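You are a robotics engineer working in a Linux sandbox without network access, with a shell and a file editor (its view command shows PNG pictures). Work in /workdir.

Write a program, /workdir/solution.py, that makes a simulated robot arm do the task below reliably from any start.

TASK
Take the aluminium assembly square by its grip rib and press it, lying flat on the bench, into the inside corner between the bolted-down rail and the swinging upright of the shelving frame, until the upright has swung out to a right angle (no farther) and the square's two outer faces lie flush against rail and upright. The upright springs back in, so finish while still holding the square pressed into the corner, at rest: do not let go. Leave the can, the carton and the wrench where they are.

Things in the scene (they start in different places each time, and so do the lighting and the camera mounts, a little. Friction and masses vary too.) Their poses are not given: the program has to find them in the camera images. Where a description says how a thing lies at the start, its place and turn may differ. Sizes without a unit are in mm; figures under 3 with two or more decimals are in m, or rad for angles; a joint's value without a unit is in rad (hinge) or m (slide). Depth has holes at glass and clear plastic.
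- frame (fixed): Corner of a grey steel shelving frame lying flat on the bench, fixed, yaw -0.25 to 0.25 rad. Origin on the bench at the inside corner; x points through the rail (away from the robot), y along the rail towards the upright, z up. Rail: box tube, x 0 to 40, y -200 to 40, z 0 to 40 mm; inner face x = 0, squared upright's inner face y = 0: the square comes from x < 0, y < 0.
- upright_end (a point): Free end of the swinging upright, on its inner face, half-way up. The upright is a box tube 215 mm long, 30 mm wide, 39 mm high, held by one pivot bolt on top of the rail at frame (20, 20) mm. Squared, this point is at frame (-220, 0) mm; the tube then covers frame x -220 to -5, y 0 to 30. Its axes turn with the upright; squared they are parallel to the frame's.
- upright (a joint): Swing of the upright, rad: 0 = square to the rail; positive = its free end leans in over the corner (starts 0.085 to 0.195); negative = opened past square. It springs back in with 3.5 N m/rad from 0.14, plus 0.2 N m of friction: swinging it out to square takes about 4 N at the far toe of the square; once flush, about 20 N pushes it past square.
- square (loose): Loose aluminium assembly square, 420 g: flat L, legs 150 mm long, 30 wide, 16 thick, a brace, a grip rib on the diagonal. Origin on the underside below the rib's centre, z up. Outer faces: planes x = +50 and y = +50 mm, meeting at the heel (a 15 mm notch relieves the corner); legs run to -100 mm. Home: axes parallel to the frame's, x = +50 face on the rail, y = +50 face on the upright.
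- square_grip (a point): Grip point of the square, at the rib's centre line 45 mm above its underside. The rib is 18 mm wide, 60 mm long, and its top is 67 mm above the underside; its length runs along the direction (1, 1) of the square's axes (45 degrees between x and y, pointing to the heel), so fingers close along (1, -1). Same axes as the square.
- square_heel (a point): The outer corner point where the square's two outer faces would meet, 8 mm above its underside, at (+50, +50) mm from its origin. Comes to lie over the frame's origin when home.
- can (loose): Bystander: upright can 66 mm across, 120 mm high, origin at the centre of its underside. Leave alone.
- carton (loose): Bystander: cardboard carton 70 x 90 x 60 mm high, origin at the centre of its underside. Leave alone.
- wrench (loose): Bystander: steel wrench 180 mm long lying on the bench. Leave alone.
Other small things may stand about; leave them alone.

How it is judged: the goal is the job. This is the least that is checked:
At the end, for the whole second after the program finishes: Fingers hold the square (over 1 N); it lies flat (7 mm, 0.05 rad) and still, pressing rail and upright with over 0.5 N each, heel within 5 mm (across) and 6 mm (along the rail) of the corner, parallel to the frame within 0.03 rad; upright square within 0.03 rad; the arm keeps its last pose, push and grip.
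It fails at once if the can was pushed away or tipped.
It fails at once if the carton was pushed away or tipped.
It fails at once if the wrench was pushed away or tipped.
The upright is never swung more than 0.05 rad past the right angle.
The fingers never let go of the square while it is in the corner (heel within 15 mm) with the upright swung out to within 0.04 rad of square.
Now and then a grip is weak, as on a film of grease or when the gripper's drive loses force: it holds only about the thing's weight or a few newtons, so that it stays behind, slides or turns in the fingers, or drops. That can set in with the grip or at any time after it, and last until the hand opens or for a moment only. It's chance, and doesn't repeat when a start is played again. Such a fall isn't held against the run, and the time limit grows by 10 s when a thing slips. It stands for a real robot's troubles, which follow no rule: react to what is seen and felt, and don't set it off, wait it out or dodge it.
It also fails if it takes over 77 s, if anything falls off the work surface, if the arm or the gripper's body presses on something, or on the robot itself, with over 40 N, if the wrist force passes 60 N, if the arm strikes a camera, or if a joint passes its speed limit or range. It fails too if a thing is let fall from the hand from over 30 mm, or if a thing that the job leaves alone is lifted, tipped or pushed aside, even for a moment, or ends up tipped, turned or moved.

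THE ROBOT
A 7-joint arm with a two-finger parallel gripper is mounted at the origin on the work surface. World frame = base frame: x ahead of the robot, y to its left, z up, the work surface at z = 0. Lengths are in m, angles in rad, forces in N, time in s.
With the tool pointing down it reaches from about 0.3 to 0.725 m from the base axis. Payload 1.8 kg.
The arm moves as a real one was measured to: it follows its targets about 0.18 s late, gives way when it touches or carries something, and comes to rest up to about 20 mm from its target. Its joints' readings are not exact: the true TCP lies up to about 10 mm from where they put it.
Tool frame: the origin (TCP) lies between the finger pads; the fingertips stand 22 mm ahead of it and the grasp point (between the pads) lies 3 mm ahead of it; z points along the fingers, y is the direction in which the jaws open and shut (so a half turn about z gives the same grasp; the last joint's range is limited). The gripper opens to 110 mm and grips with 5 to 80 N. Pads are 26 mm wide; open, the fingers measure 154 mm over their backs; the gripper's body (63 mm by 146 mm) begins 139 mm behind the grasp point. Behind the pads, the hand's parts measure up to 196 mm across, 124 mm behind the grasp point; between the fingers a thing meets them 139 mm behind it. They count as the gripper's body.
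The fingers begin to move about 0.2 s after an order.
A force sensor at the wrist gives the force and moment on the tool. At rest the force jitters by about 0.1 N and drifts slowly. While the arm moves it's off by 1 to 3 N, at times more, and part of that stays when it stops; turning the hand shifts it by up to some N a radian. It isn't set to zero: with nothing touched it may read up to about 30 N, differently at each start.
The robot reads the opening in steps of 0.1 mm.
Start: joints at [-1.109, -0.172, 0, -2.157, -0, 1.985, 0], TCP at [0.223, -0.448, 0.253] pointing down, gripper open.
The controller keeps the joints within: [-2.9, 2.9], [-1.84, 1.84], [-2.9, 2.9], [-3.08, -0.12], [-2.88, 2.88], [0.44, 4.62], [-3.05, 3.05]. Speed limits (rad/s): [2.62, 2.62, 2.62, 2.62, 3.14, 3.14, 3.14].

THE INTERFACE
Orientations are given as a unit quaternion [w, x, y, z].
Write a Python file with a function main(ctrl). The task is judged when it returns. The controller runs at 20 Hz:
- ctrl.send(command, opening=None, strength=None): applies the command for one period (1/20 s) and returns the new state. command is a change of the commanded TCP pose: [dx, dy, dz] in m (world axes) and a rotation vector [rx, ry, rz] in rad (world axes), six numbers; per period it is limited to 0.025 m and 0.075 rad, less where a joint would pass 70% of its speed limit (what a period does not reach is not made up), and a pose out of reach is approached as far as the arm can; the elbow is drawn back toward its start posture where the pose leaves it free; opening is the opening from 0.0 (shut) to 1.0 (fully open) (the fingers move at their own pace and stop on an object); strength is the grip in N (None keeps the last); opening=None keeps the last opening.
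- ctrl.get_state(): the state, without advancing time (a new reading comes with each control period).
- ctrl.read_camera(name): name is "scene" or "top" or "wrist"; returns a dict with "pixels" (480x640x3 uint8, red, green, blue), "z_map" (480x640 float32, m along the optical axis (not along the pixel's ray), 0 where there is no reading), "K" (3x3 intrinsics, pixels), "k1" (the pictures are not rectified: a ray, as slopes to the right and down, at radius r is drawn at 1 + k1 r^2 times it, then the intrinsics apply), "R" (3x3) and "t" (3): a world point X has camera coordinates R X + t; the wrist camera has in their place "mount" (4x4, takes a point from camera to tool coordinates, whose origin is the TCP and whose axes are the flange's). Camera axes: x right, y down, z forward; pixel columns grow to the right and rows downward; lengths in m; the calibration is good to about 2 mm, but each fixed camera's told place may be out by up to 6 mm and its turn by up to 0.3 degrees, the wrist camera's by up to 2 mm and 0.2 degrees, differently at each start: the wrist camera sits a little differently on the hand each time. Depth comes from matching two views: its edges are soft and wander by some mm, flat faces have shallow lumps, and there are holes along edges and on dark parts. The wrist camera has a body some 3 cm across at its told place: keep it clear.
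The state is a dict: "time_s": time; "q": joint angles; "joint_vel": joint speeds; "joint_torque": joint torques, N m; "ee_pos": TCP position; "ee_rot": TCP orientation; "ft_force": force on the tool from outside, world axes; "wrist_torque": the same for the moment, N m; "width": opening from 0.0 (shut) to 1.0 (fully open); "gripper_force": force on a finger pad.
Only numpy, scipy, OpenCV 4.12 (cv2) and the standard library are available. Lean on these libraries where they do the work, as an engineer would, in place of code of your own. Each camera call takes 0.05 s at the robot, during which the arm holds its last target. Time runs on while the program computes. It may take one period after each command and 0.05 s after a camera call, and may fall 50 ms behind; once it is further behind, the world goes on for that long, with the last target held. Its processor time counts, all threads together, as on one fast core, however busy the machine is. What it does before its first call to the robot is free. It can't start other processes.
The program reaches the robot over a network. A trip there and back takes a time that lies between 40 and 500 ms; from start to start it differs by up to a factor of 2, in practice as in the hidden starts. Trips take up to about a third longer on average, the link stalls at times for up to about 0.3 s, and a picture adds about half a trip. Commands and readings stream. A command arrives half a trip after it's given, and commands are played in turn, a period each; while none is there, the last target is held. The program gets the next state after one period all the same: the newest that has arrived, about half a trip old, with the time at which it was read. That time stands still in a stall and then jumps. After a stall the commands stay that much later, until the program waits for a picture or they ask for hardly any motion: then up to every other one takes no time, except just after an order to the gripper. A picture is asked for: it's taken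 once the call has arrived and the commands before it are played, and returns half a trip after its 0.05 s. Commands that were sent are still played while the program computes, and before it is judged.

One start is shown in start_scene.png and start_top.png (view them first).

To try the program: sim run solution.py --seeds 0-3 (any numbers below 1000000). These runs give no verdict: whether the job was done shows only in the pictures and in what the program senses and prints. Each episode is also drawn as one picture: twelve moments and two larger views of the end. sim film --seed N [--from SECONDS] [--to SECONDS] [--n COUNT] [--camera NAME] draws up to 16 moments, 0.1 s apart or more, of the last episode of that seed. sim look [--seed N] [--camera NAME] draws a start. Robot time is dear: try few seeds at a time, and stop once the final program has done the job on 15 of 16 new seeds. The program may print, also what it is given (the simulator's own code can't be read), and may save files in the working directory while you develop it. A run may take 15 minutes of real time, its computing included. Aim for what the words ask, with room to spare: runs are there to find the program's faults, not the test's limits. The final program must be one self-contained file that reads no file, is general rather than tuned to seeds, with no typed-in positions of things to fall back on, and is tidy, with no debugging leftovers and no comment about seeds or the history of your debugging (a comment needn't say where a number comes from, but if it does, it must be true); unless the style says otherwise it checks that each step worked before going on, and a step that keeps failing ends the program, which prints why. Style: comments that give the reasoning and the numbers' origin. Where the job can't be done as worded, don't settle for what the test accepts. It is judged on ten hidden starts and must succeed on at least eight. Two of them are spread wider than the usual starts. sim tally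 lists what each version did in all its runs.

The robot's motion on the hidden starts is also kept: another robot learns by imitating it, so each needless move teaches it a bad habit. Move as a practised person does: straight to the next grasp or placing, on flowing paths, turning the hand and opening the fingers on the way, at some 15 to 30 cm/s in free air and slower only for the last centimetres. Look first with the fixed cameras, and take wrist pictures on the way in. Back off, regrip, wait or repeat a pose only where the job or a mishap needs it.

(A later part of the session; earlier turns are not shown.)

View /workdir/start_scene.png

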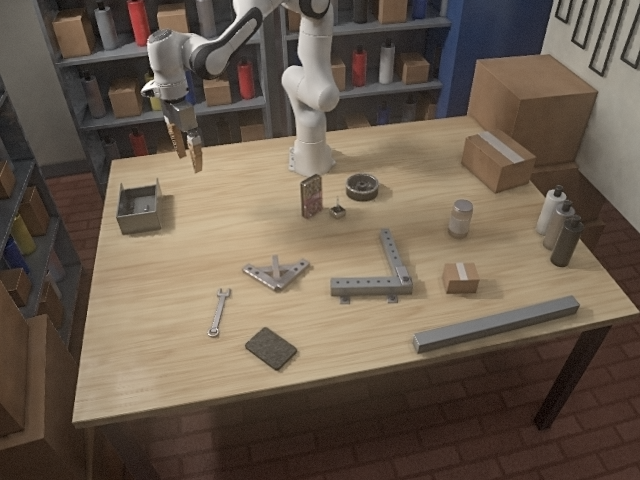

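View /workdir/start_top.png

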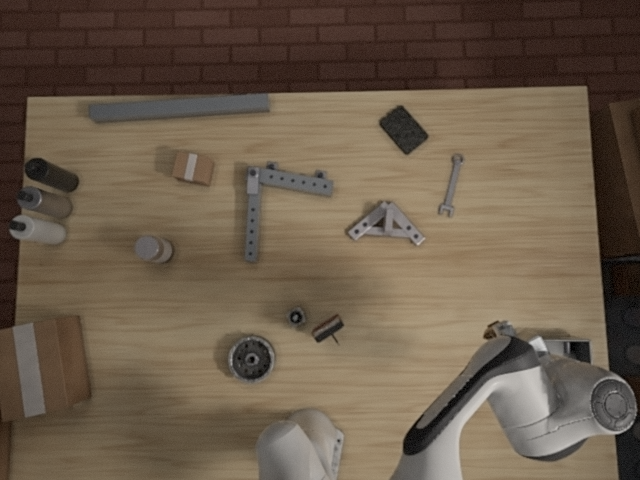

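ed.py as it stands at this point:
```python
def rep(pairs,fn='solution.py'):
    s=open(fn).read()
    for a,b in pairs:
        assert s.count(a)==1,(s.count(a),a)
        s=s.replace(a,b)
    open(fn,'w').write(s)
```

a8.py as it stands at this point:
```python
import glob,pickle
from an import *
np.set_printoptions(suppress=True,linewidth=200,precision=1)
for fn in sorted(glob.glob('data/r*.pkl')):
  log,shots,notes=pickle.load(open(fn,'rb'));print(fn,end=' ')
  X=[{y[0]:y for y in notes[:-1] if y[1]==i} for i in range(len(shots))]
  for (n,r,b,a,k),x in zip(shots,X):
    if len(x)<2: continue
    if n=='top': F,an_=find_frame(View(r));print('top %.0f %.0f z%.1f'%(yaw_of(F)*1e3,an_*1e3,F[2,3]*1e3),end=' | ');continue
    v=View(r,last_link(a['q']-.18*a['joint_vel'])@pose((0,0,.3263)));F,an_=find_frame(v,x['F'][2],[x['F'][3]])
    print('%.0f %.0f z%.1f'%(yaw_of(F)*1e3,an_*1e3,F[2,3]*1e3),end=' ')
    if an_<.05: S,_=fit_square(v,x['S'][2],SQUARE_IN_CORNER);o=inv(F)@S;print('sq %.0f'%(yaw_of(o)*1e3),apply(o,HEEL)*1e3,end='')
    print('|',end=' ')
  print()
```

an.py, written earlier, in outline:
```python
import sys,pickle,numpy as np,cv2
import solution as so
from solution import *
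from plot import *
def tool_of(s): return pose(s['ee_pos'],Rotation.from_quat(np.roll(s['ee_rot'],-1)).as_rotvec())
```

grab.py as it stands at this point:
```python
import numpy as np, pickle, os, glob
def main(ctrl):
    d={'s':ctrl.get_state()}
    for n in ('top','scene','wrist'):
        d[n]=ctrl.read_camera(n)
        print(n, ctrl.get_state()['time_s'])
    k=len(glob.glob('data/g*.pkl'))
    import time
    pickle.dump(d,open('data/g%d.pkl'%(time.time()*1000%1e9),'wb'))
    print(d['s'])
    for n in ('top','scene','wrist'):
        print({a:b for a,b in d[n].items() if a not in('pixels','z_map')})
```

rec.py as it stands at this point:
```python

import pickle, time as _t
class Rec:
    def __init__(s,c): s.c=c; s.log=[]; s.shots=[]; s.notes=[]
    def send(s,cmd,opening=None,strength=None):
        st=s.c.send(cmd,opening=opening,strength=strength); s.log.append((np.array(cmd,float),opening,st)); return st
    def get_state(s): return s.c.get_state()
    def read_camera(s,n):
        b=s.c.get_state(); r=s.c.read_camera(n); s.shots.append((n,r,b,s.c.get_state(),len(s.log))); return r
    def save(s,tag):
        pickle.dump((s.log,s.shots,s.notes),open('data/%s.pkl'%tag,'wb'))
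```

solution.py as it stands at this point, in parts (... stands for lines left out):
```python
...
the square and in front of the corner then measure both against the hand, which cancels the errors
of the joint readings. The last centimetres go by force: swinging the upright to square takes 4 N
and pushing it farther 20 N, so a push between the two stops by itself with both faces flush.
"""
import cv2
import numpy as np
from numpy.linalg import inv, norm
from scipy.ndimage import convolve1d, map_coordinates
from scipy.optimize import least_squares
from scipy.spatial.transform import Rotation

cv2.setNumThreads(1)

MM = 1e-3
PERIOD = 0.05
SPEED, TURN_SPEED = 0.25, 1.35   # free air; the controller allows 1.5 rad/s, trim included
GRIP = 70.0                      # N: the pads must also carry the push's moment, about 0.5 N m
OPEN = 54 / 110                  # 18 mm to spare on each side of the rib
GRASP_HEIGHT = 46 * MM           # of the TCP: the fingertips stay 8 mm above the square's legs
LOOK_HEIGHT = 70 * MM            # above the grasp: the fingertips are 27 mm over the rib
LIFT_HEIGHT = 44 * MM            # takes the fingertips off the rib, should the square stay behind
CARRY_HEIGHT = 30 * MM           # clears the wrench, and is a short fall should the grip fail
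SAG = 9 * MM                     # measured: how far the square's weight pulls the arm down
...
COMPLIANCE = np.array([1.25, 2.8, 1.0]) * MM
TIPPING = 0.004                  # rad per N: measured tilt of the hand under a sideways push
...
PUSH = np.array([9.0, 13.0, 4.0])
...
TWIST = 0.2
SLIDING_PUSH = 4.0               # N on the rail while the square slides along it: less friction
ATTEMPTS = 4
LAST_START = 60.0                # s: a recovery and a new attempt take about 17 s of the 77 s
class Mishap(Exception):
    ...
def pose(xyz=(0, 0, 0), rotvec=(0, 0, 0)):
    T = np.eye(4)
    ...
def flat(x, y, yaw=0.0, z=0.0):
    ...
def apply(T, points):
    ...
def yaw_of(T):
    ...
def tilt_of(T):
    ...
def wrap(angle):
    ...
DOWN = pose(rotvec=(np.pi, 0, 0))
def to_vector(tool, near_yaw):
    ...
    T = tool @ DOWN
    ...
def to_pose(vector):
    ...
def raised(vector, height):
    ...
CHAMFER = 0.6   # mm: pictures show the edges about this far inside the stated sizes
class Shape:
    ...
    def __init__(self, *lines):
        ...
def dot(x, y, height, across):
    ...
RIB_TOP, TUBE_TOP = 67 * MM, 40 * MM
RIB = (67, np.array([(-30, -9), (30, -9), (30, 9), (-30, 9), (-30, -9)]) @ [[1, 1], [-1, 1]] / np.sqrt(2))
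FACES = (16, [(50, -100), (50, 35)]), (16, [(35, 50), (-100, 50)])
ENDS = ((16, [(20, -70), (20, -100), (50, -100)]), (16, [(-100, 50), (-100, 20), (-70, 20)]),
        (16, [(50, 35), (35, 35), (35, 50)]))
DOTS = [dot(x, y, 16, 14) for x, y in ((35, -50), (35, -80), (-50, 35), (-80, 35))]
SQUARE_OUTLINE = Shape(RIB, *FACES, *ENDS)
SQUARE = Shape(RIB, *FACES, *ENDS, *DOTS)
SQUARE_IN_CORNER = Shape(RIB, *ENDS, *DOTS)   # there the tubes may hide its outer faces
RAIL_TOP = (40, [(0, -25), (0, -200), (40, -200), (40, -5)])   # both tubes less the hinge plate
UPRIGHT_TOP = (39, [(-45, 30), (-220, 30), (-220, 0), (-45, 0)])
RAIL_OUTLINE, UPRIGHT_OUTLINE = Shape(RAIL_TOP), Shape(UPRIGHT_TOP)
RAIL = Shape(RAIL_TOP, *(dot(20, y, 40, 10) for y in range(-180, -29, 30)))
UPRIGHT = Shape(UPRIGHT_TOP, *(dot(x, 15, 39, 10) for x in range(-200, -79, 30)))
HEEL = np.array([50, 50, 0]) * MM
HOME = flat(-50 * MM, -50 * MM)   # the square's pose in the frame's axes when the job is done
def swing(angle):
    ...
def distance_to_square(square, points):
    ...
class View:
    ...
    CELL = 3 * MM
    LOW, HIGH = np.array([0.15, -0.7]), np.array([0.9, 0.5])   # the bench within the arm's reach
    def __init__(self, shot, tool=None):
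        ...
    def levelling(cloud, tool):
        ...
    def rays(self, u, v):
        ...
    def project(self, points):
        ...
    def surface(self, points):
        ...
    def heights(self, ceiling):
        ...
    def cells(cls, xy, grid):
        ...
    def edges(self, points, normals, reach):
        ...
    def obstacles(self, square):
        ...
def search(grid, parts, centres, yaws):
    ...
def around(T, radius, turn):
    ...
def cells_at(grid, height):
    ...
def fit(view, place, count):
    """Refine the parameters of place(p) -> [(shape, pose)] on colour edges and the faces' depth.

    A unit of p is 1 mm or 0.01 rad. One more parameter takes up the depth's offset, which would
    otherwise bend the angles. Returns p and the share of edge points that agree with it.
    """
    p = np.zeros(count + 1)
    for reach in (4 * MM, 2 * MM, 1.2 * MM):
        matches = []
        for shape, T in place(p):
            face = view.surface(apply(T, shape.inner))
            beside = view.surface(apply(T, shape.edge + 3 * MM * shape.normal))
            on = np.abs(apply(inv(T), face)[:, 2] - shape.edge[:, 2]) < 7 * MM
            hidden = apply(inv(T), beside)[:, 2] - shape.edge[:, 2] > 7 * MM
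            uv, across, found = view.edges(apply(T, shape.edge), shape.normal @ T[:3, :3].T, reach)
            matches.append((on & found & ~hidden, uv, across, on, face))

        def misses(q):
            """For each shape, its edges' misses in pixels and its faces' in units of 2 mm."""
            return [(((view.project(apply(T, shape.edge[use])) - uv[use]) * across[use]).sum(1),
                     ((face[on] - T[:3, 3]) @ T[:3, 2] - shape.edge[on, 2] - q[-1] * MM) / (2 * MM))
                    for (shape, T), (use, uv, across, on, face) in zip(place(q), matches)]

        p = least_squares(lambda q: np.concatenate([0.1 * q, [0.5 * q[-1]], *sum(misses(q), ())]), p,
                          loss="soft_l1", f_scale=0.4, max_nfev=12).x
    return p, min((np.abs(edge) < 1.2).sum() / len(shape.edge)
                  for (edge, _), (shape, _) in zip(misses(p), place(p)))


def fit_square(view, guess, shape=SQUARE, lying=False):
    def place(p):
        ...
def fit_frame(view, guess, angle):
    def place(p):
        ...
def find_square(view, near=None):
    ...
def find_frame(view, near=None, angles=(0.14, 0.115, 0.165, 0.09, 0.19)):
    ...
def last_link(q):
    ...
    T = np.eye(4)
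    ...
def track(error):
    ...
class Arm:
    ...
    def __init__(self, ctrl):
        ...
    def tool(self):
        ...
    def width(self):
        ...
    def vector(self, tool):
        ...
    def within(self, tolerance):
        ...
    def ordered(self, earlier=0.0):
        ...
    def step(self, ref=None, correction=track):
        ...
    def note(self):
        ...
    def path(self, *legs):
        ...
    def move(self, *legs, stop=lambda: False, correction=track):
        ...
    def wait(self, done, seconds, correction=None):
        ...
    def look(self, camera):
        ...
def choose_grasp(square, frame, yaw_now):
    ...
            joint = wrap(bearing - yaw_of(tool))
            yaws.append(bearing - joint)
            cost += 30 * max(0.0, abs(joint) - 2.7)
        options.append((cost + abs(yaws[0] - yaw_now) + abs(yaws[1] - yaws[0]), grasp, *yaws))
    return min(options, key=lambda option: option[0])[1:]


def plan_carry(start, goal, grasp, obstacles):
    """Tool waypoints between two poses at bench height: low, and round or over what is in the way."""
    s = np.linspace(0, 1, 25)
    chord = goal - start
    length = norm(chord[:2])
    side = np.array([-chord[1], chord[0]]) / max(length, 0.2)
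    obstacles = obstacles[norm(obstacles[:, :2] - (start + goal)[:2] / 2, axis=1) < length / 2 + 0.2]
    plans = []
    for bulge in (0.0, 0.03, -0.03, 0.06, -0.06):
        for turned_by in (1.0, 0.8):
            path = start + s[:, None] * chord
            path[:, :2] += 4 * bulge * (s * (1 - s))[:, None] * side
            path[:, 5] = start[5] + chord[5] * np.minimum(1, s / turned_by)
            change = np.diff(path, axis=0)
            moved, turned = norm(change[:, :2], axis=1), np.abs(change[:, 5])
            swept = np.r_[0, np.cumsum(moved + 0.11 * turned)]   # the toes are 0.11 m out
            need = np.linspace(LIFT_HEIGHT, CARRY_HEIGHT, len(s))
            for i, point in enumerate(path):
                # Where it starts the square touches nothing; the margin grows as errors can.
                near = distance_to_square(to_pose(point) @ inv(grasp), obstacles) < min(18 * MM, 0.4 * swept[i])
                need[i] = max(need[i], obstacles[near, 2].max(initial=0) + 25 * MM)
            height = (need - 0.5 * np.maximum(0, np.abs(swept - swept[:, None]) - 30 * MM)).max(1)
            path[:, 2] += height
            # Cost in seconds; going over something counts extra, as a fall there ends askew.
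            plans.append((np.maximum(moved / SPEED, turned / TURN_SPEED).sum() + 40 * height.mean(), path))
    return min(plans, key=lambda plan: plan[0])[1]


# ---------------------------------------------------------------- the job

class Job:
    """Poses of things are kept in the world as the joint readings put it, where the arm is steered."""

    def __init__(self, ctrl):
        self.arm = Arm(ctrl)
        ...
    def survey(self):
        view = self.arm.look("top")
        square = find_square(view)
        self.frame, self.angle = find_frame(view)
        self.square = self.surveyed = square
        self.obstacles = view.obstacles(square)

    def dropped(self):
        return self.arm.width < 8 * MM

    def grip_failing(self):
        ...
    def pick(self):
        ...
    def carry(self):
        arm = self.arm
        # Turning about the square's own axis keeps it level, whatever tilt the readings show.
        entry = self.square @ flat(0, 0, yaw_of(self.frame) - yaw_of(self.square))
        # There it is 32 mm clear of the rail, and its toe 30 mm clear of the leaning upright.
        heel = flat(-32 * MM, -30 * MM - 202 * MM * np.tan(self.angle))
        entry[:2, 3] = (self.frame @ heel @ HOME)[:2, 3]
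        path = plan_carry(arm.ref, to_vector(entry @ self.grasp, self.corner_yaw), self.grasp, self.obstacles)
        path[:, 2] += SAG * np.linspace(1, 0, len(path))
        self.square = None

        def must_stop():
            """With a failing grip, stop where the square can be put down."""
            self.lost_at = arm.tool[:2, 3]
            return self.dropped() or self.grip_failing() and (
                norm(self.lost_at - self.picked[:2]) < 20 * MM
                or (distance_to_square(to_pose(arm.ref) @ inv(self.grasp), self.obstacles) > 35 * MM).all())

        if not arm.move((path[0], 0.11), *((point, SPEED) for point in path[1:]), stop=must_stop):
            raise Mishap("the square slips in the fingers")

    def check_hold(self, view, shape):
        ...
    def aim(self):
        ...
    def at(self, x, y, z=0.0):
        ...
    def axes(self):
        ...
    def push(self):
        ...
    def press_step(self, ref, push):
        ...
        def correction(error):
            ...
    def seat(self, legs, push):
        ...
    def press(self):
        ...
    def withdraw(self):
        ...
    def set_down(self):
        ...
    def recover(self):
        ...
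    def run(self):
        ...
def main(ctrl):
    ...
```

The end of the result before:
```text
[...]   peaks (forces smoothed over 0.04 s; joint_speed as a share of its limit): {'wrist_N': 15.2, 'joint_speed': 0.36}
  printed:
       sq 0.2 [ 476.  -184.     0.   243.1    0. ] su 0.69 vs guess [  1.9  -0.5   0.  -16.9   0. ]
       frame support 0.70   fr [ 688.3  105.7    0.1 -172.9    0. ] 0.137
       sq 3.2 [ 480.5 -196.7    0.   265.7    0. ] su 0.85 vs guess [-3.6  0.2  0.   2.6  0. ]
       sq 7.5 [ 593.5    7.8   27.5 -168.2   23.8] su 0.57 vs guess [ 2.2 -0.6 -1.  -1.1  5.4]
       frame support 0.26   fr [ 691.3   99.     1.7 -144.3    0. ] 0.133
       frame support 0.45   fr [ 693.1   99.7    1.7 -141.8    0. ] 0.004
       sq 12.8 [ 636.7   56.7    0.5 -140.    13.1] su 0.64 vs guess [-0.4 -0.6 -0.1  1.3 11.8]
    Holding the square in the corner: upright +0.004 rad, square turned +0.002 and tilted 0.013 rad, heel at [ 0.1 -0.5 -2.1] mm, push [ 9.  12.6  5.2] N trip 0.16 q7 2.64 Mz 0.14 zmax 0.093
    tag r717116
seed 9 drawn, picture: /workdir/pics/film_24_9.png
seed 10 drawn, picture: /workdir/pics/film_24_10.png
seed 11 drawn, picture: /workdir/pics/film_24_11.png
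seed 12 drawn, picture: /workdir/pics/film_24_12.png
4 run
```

```bash
cd /workdir; python3 an.py r509164; cp v2.png v3.png; python3 an.py r475612
```

View /workdir/v.png

View /workdir/v2.png

View /workdir/v3.png

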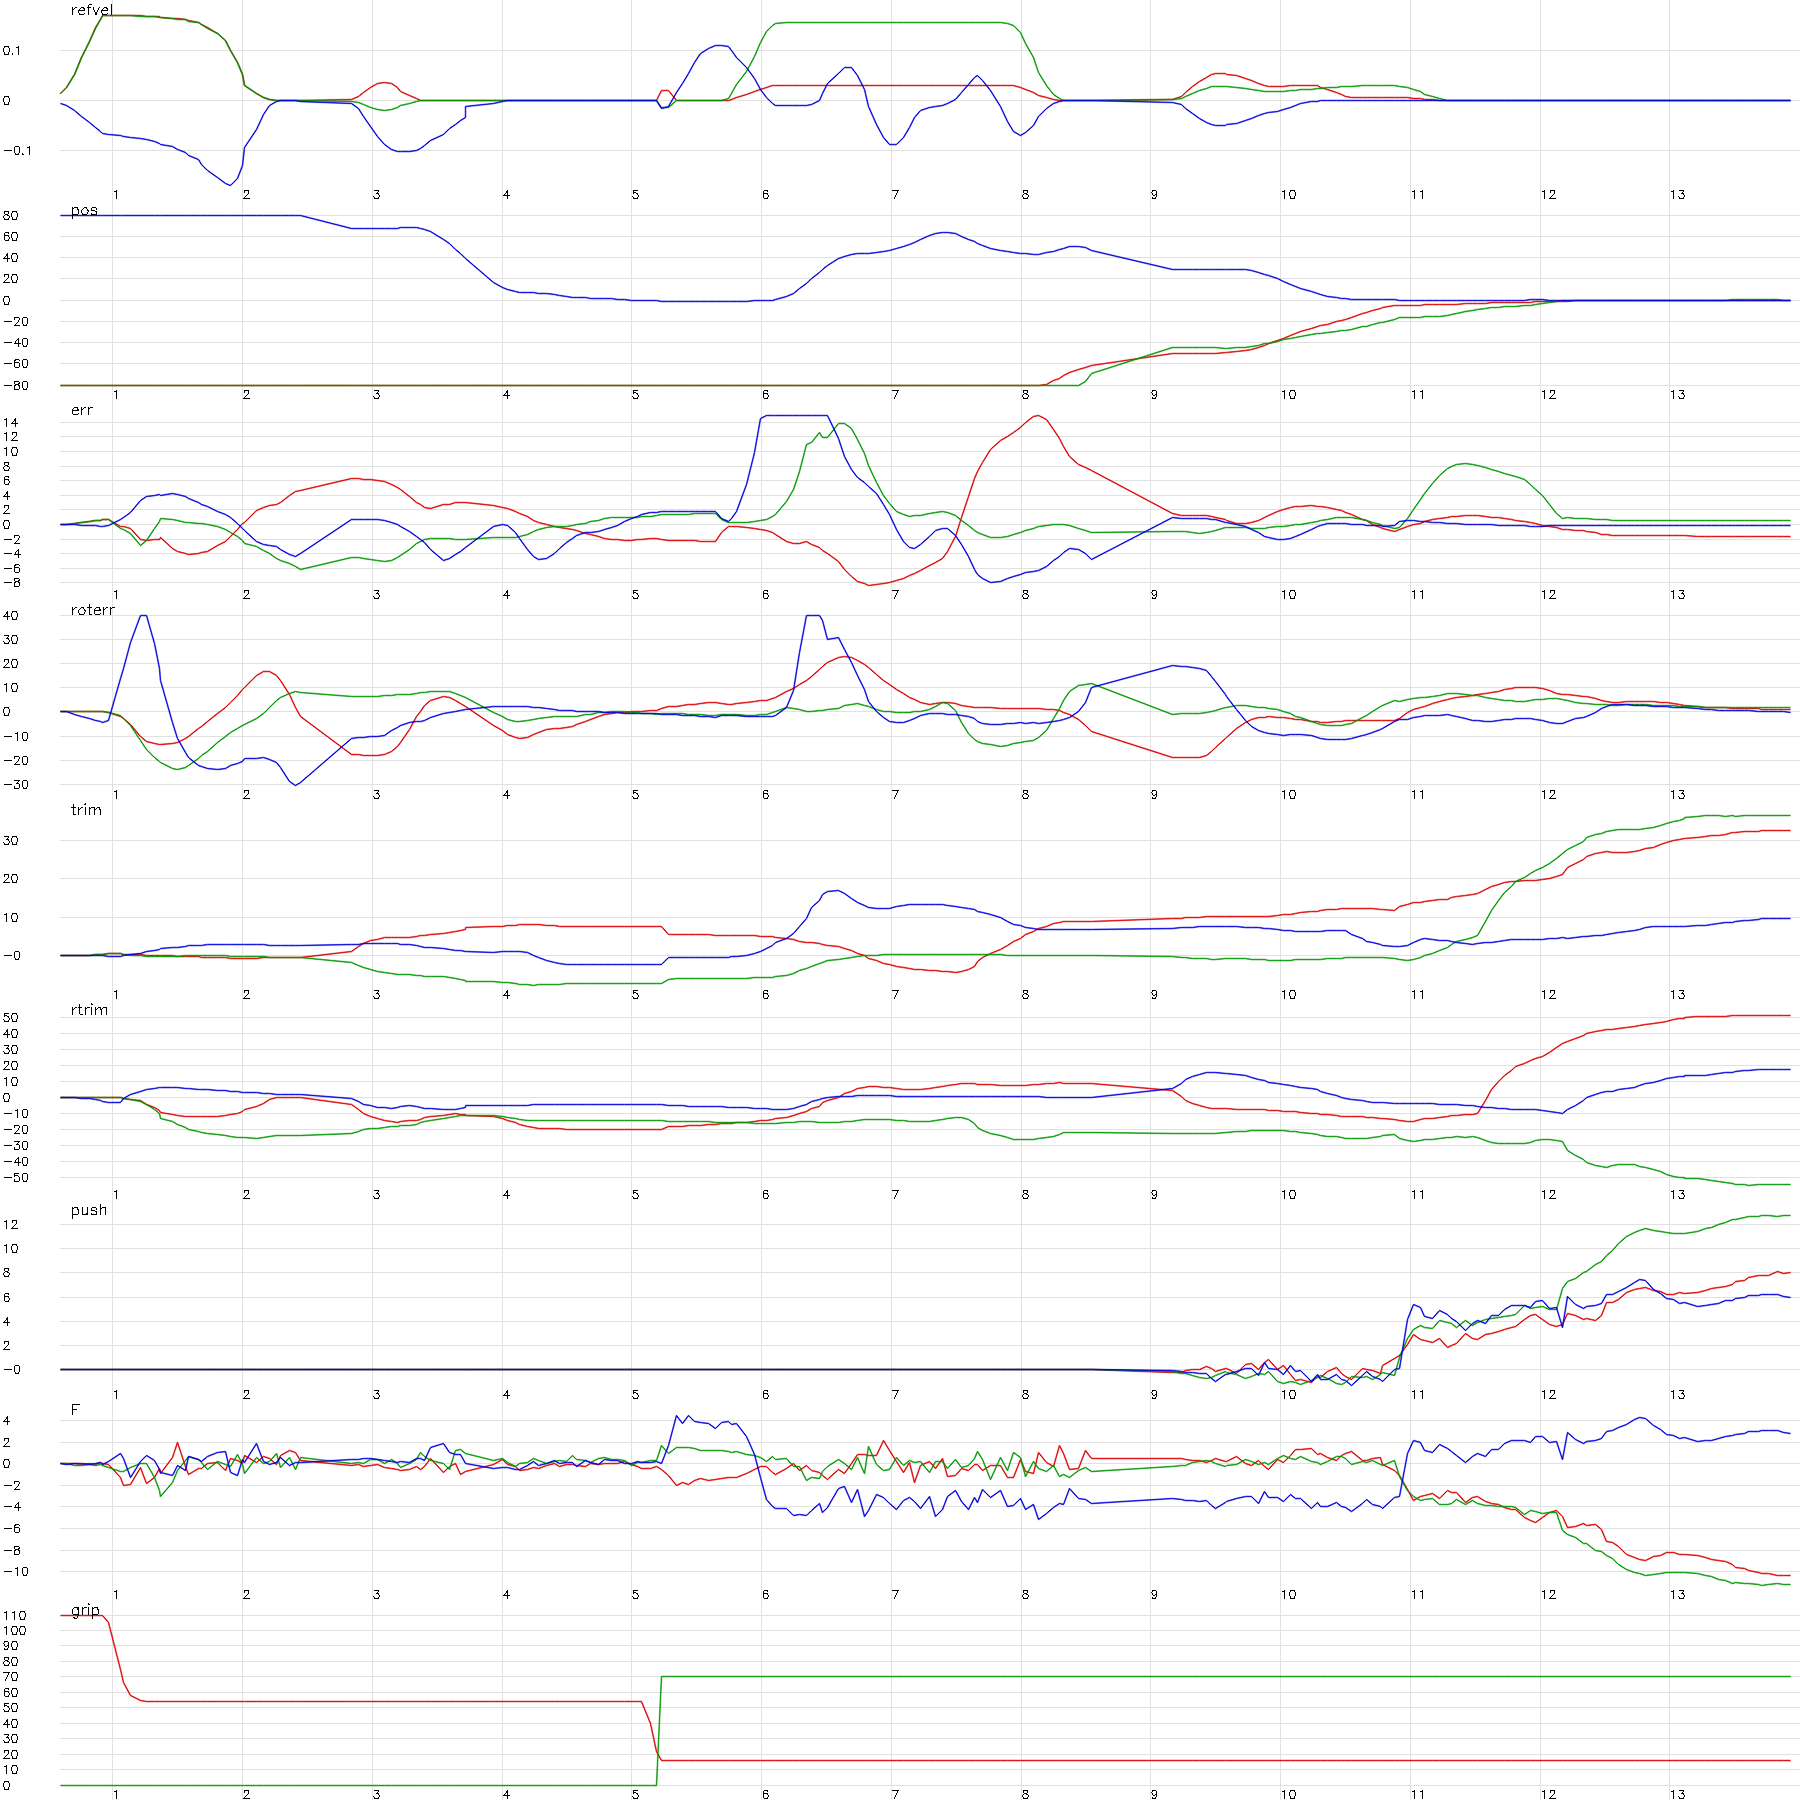

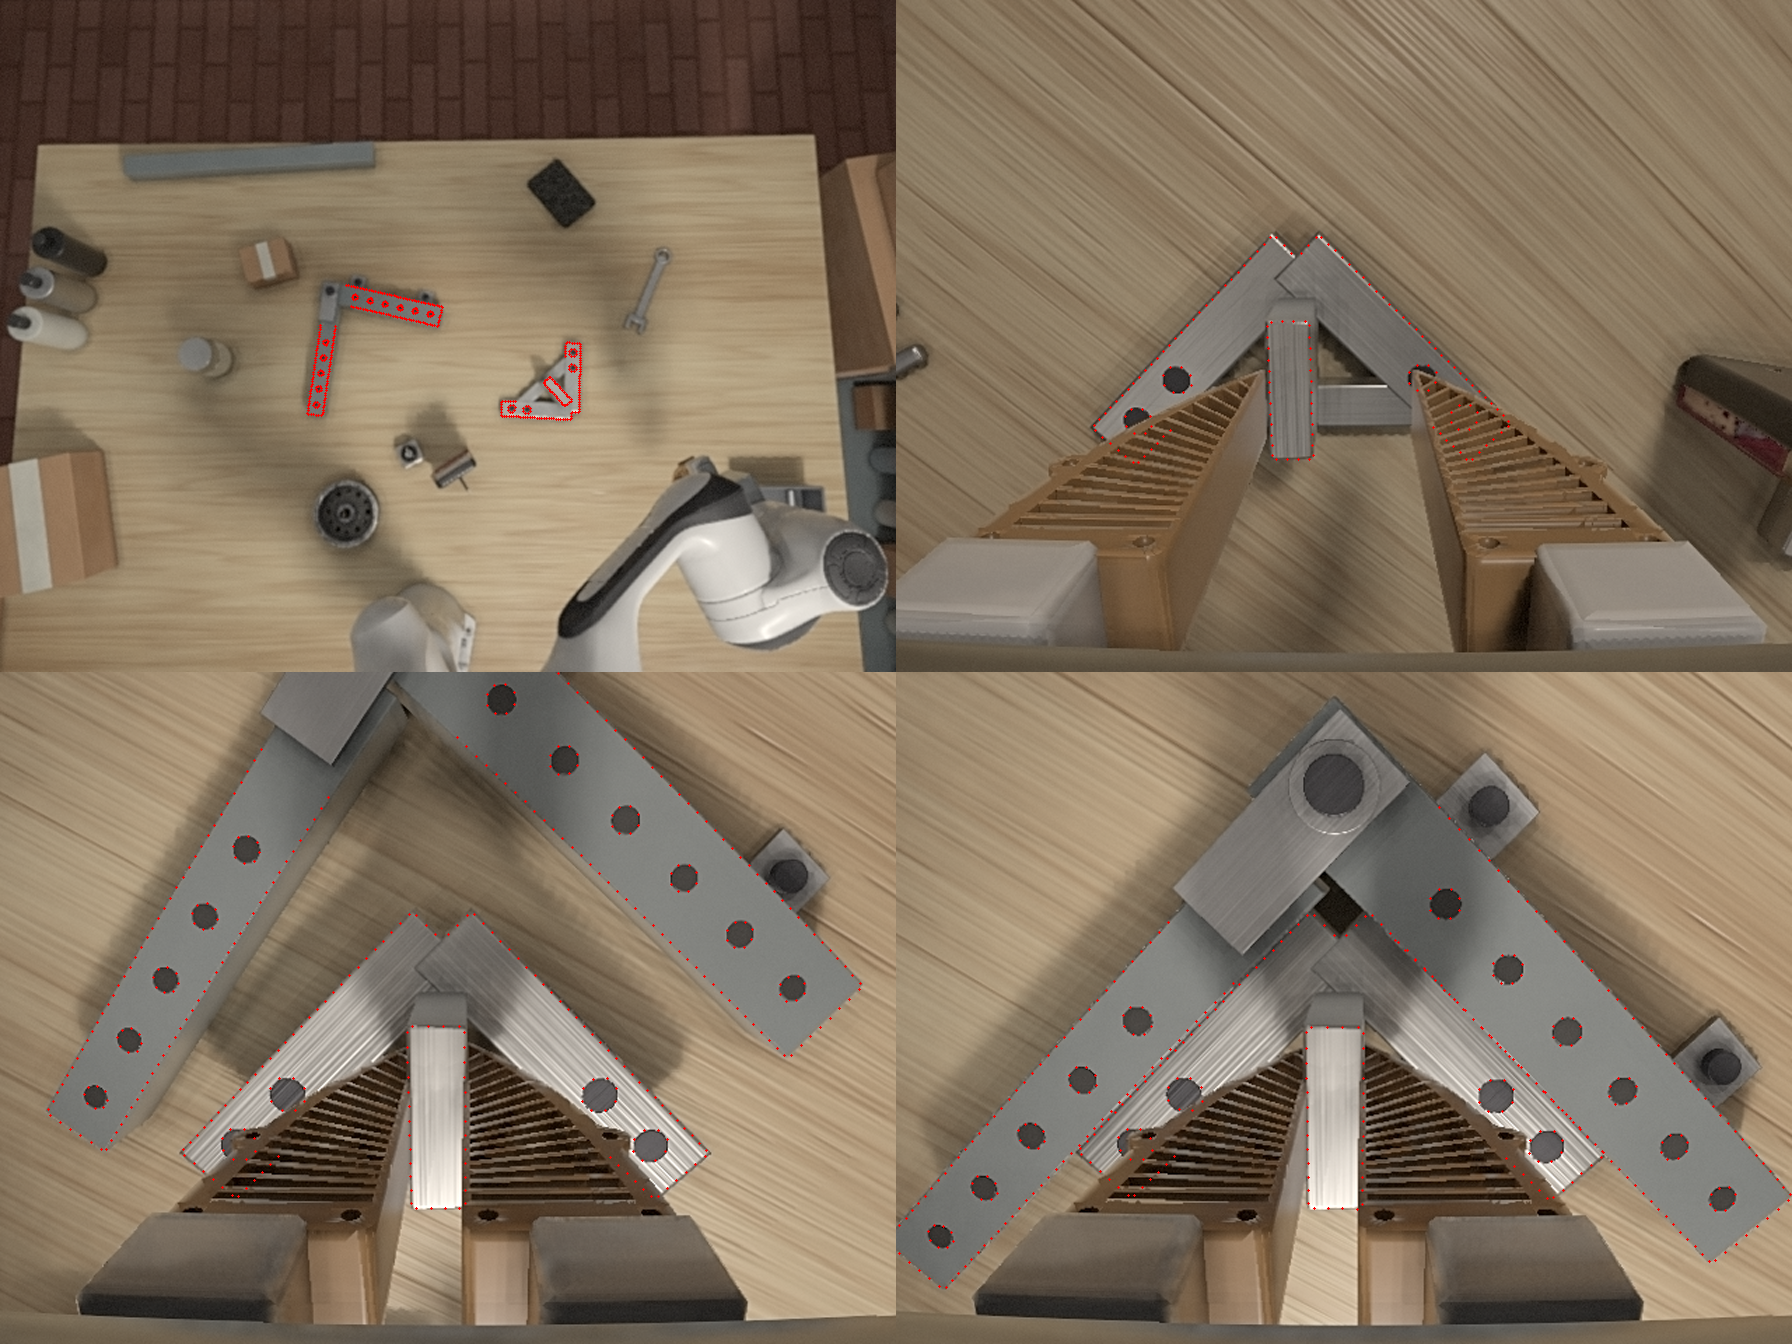

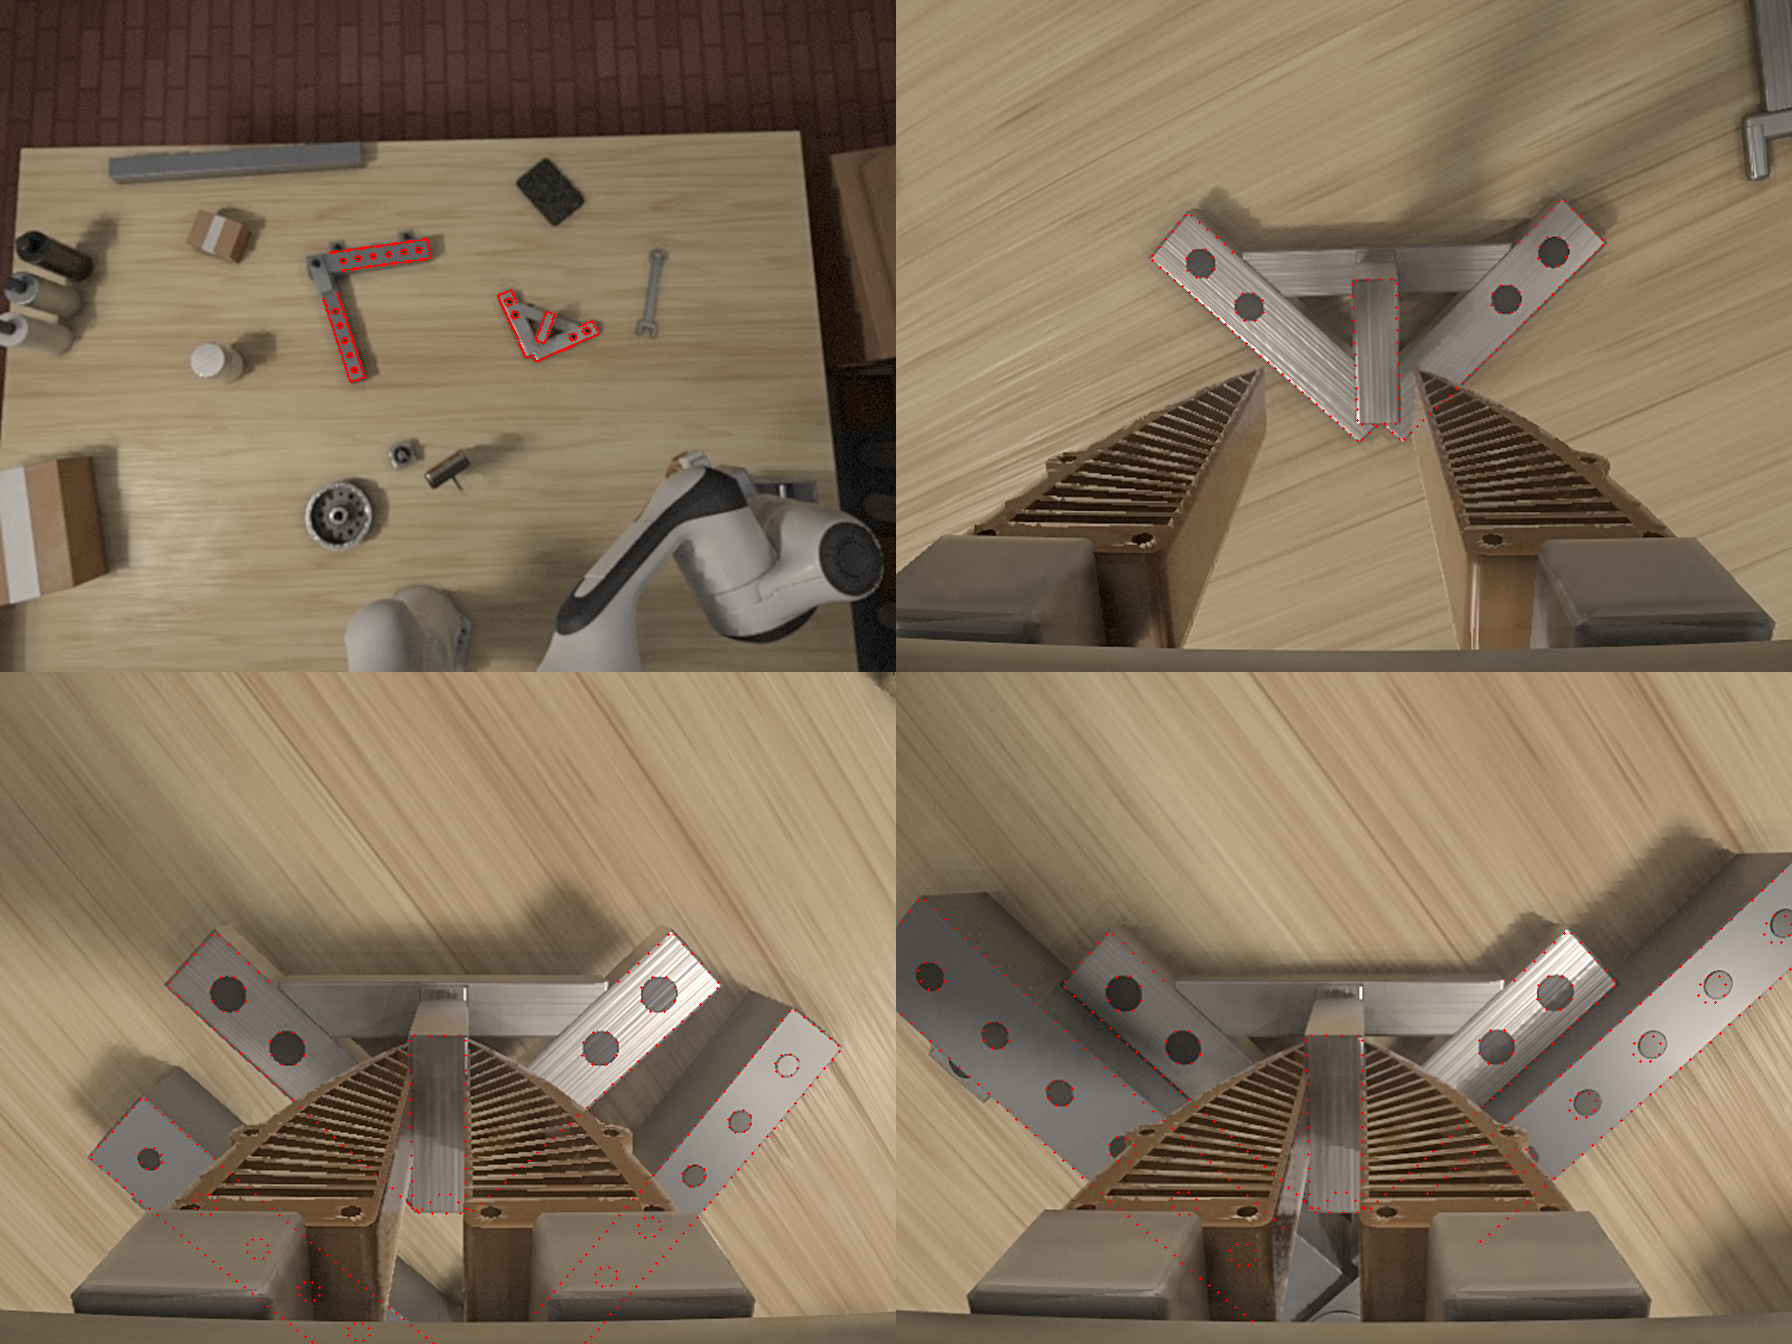

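```bash
cd /workdir; python3 - <<'E'
from ed import rep
s=open('solution.py').read()
def seg(a,b): i=s.index(a); return s[i:s.index(b,i)]
rep([
("from scipy.spatial.transform","from scipy.spatial import ConvexHull, cKDTree\nfrom scipy.spatial.transform"),
("for reach in (4 * MM, 2 * MM, 1.2 * MM):","for reach, noise in ((4 * MM, 3.0), (4 * MM, 1.5), (2 * MM, 0.6), (1.2 * MM, 0.4)):"),
("f_scale=0.4, max_nfev=12","f_scale=noise, max_nfev=8"),
(seg("def plan_carry","# ---------------------------------------------------------------- the job"),'''def plan_carry(start, goal, grasp, obstacles, margins):
    """Tool waypoints between two poses at bench height: low, and round or over what is in the way."""
    s = np.linspace(0, 1, 25)
    low = np.linspace(LIFT_HEIGHT, CARRY_HEIGHT, len(s))
    chord = goal - start
    length = norm(chord[:2])
    side = np.array([-chord[1], chord[0]]) / max(length, 0.2)
    close = norm(obstacles[:, :2] - (start + goal)[:2] / 2, axis=1) < length / 2 + 0.2
    obstacles, margins = obstacles[close], margins[close]
    plans = []
    for bulge in (0.0, 0.025, -0.025, 0.05, -0.05, 0.075, -0.075):
        for turning in ((0, 1), (0, 0.75), (0.25, 1)):
            path = start + s[:, None] * chord
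            path[:, :2] += 4 * bulge * (s * (1 - s))[:, None] * side
            path[:, 5] = np.interp(s, turning, (start[5], goal[5]))
            change = np.diff(path, axis=0)
            moved, turned = norm(change[:, :2], axis=1), np.abs(change[:, 5])
            swept = np.r_[0, np.cumsum(moved + 0.11 * turned)]   # the toes are 0.11 m out
            need = low.copy()
            for i, point in enumerate(path):
                # Where it starts the square touches nothing; the margin grows as errors can.
                near = distance_to_square(to_pose(point) @ inv(grasp), obstacles) < np.minimum(margins, 0.4 * swept[i])
                need[i] = max(need[i], obstacles[near, 2].max(initial=0) + 25 * MM)
            # One arch over everything, up a little early and down a little late.
            need = np.maximum(low, maximum_filter1d(np.where(need > low, need, 0), 3))
            arch = np.sort(ConvexHull(np.vstack([np.c_[s, need], (0, 0), (1, 0)])).vertices)[:-2]
            height = np.interp(s, s[arch], need[arch])
            path[:, 2] += height
            if (need == low).all():
                return path
            # Cost in seconds; going over something counts extra, as a fall there ends askew.
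            plans.append((np.maximum(moved / SPEED, turned / TURN_SPEED).sum() + 40 * height.mean(), path))
    return min(plans, key=lambda plan: plan[0])[1]


'''),
("convolve1d, map_coordinates","convolve1d, map_coordinates, maximum_filter1d"),
("        self.obstacles = view.obstacles(square)\n",'''        self.obstacles = view.obstacles(square)
        # The carry strays by up to 15 mm. A brush with the bolted frame is harmless; the rest is loose.
        tubes = apply(self.frame, np.vstack([RAIL.edge, apply(swing(self.angle), UPRIGHT.edge)]))
        self.margins = np.where(cKDTree(tubes[:, :2]).query(self.obstacles[:, :2])[0] < 25 * MM, 18 * MM, 30 * MM)
'''),
("        path = plan_carry(arm.ref, to_vector(entry @ self.grasp, self.corner_yaw), self.grasp, self.obstacles)\n",
 "        goal = to_vector(entry @ self.grasp, self.corner_yaw)\n        path = plan_carry(arm.ref, goal, self.grasp, self.obstacles, self.margins)\n"),
])
E
python3 a8.py
cat > a9.py <<'E'
import glob,pickle,time
from an import *
np.set_printoptions(suppress=True,linewidth=200,precision=0)
shots=[pickle.load(open(f,'rb'))['top'] for f in sorted(glob.glob('data/g*.pkl'))]+[pickle.load(open('data/%s.pkl'%t,'rb'))[1][0][1] for t in('r932127','r509164','r888670','r475612','r717116')]
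o=[]
for sh in shots:
    v=View(sh);S=find_square(v);F,a=find_frame(v);ob=v.obstacles(S)
    tubes = apply(F, np.vstack([RAIL.edge, apply(swing(a), UPRIGHT.edge)]));m=np.where(cKDTree(tubes[:, :2]).query(ob[:, :2])[0] < 25 * MM, 18 * MM, 30 * MM)
    G,y0,y1=choose_grasp(S,F,-1.109);E=F@flat(-.032,-.03-.202*np.tan(a))@HOME
    t=time.time();P=plan_carry(to_vector(S@G,y0),to_vector(E@G,y1),G,ob,m);t=time.time()-t
    print('%.2f turn %.1f %.1f'%(t,y0+1.109,y1-y0),(P[::3,2]-.046)*1e3,'tallest',ob[norm(ob[:,:2]-[.33,-.05],axis=1)<.08,2].max(initial=0))
    im=np.full((480,480,3),255,np.uint8);px=lambda p:np.c_[170-p[:,1]*600,500-p[:,0]*600].astype(np.int32)
    for p,z in zip(px(ob),ob[:,2]): cv2.circle(im,tuple(p.tolist()),2,(0,0,int(min(255,z*2000))),-1)
    for p in P[::2]: cv2.polylines(im,[px(apply(to_pose(p)@inv(G),np.array([(50,50,0),(-100,50,0),(-100,20,0),(20,-100,0),(50,-100,0)])*MM))],1,(0,160,0))
    o.append(im)
o+=[o[0]*0]*3
cv2.imwrite('v.png',np.vstack([np.hstack(o[i:i+4]) for i in(0,4,8,12)]))
E
python3 a9.py
```

View /workdir/v.png

```text
data/r466547.pkl top 231 110 z-0.0 | 253 117 z0.3 | 252 -1 z0.4 sq -3 [ 0.3 -0.3 -1. ]| 
data/r475612.pkl top -237 110 z1.1 | -210 106 z0.8 | -209 1 z0.5 sq -5 [ 0.6 -0.6 -1. ]| 
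data/r509164.pkl top 117 189 z-0.5 | 149 167 z0.4 | 169 -6 z-0.7 sq -7 [ 0.5 -1.   0.9]| 
data/r593988.pkl top 37 99 z0.5 | 72 93 z0.8 | 68 -10 z1.0 sq -15 [ 0.6 -0.4 -1.4]| 
data/r598116.pkl top -211 153 z0.6 | -184 152 z2.4 | -183 -2 z2.1 sq -5 [ 0.1 -0.9 -2.1]| 
data/r614114.pkl top -121 103 z0.8 | -79 90 z0.3 | -83 -6 z0.6 sq -10 [ 0.2 -0.4 -2. ]| 
data/r645243.pkl top -142 133 z0.3 | -114 127 z1.4 | -114 1 z1.1 sq -3 [ 0.2 -0.5 -1.9]| 
data/r717116.pkl top -173 139 z0.0 | -141 132 z1.6 | -143 7 z1.8 sq 3 [ 0.1 -0.6 -2.2]| 
data/r801724.pkl top -216 166 z0.1 | -172 148 z0.1 | -178 -3 z0.6 sq -8 [ 0.5 -0.1 -0.4]| 
data/r826082.pkl top -66 202 z1.0 | -41 202 z1.1 | -43 9 z1.4 sq 4 [-0.4 -0.6 -1.9]| -43 -3 z1.3 sq -7 [ 0.1 -0.2 -1.3]| 
data/r888670.pkl top -188 153 z-0.2 | -157 148 z0.3 | -152 0 z0.2 sq 2 [ 0.   0.1 -1. ]| 
data/r932127.pkl top 136 188 z1.8 | 164 188 z1.3 | 159 9 z2.4 sq 4 [ 0.2 -0.2 -1.5]| 
0.02 turn -0.2 2.4 [44. 42. 40. 39. 37. 35. 33. 32. 30.] tallest 0.156
0.03 turn -1.1 2.8 [44. 42. 41. 39. 38. 36. 35. 33. 31.] tallest 0.036000000000000004
0.01 turn -0.6 2.5 [44. 42. 41. 39. 37. 36. 34. 32. 31.] tallest 0.156
0.02 turn -0.9 2.6 [44. 42. 41. 39. 37. 35. 34. 32. 30.] tallest 0.156
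0.01 turn 1.7 -0.1 [44. 42. 41. 39. 37. 36. 34. 32. 31.] tallest 0.042
0.02 turn 0.2 -1.6 [44. 42. 41. 39. 37. 35. 34. 32. 30.] tallest 0.156
0.01 turn -0.7 2.5 [44. 42. 41. 39. 37. 36. 34. 32. 31.] tallest 0.156
0.02 turn 1.2 -2.5 [44. 42. 41. 39. 38. 36. 34. 33. 31.] tallest 0.156
0.02 turn 1.9 0.1 [44. 42. 41. 39. 38. 36. 35. 33. 32.] tallest 0.156
0.02 turn 0.7 -1.8 [44. 42. 40. 39. 37. 35. 33. 31. 29.] tallest 0.156
0.03 turn -0.8 -0.6 [44. 42. 40. 39. 37. 35. 33. 32. 30.] tallest 0.156
0.04 turn -1.3 3.0 [44. 42. 41. 39. 38. 36. 34. 33. 31.] tallest 0.156
0.02 turn -1.0 -0.4 [44. 42. 41. 39. 37. 35. 34. 32. 30.] tallest 0.036000000000000004
```

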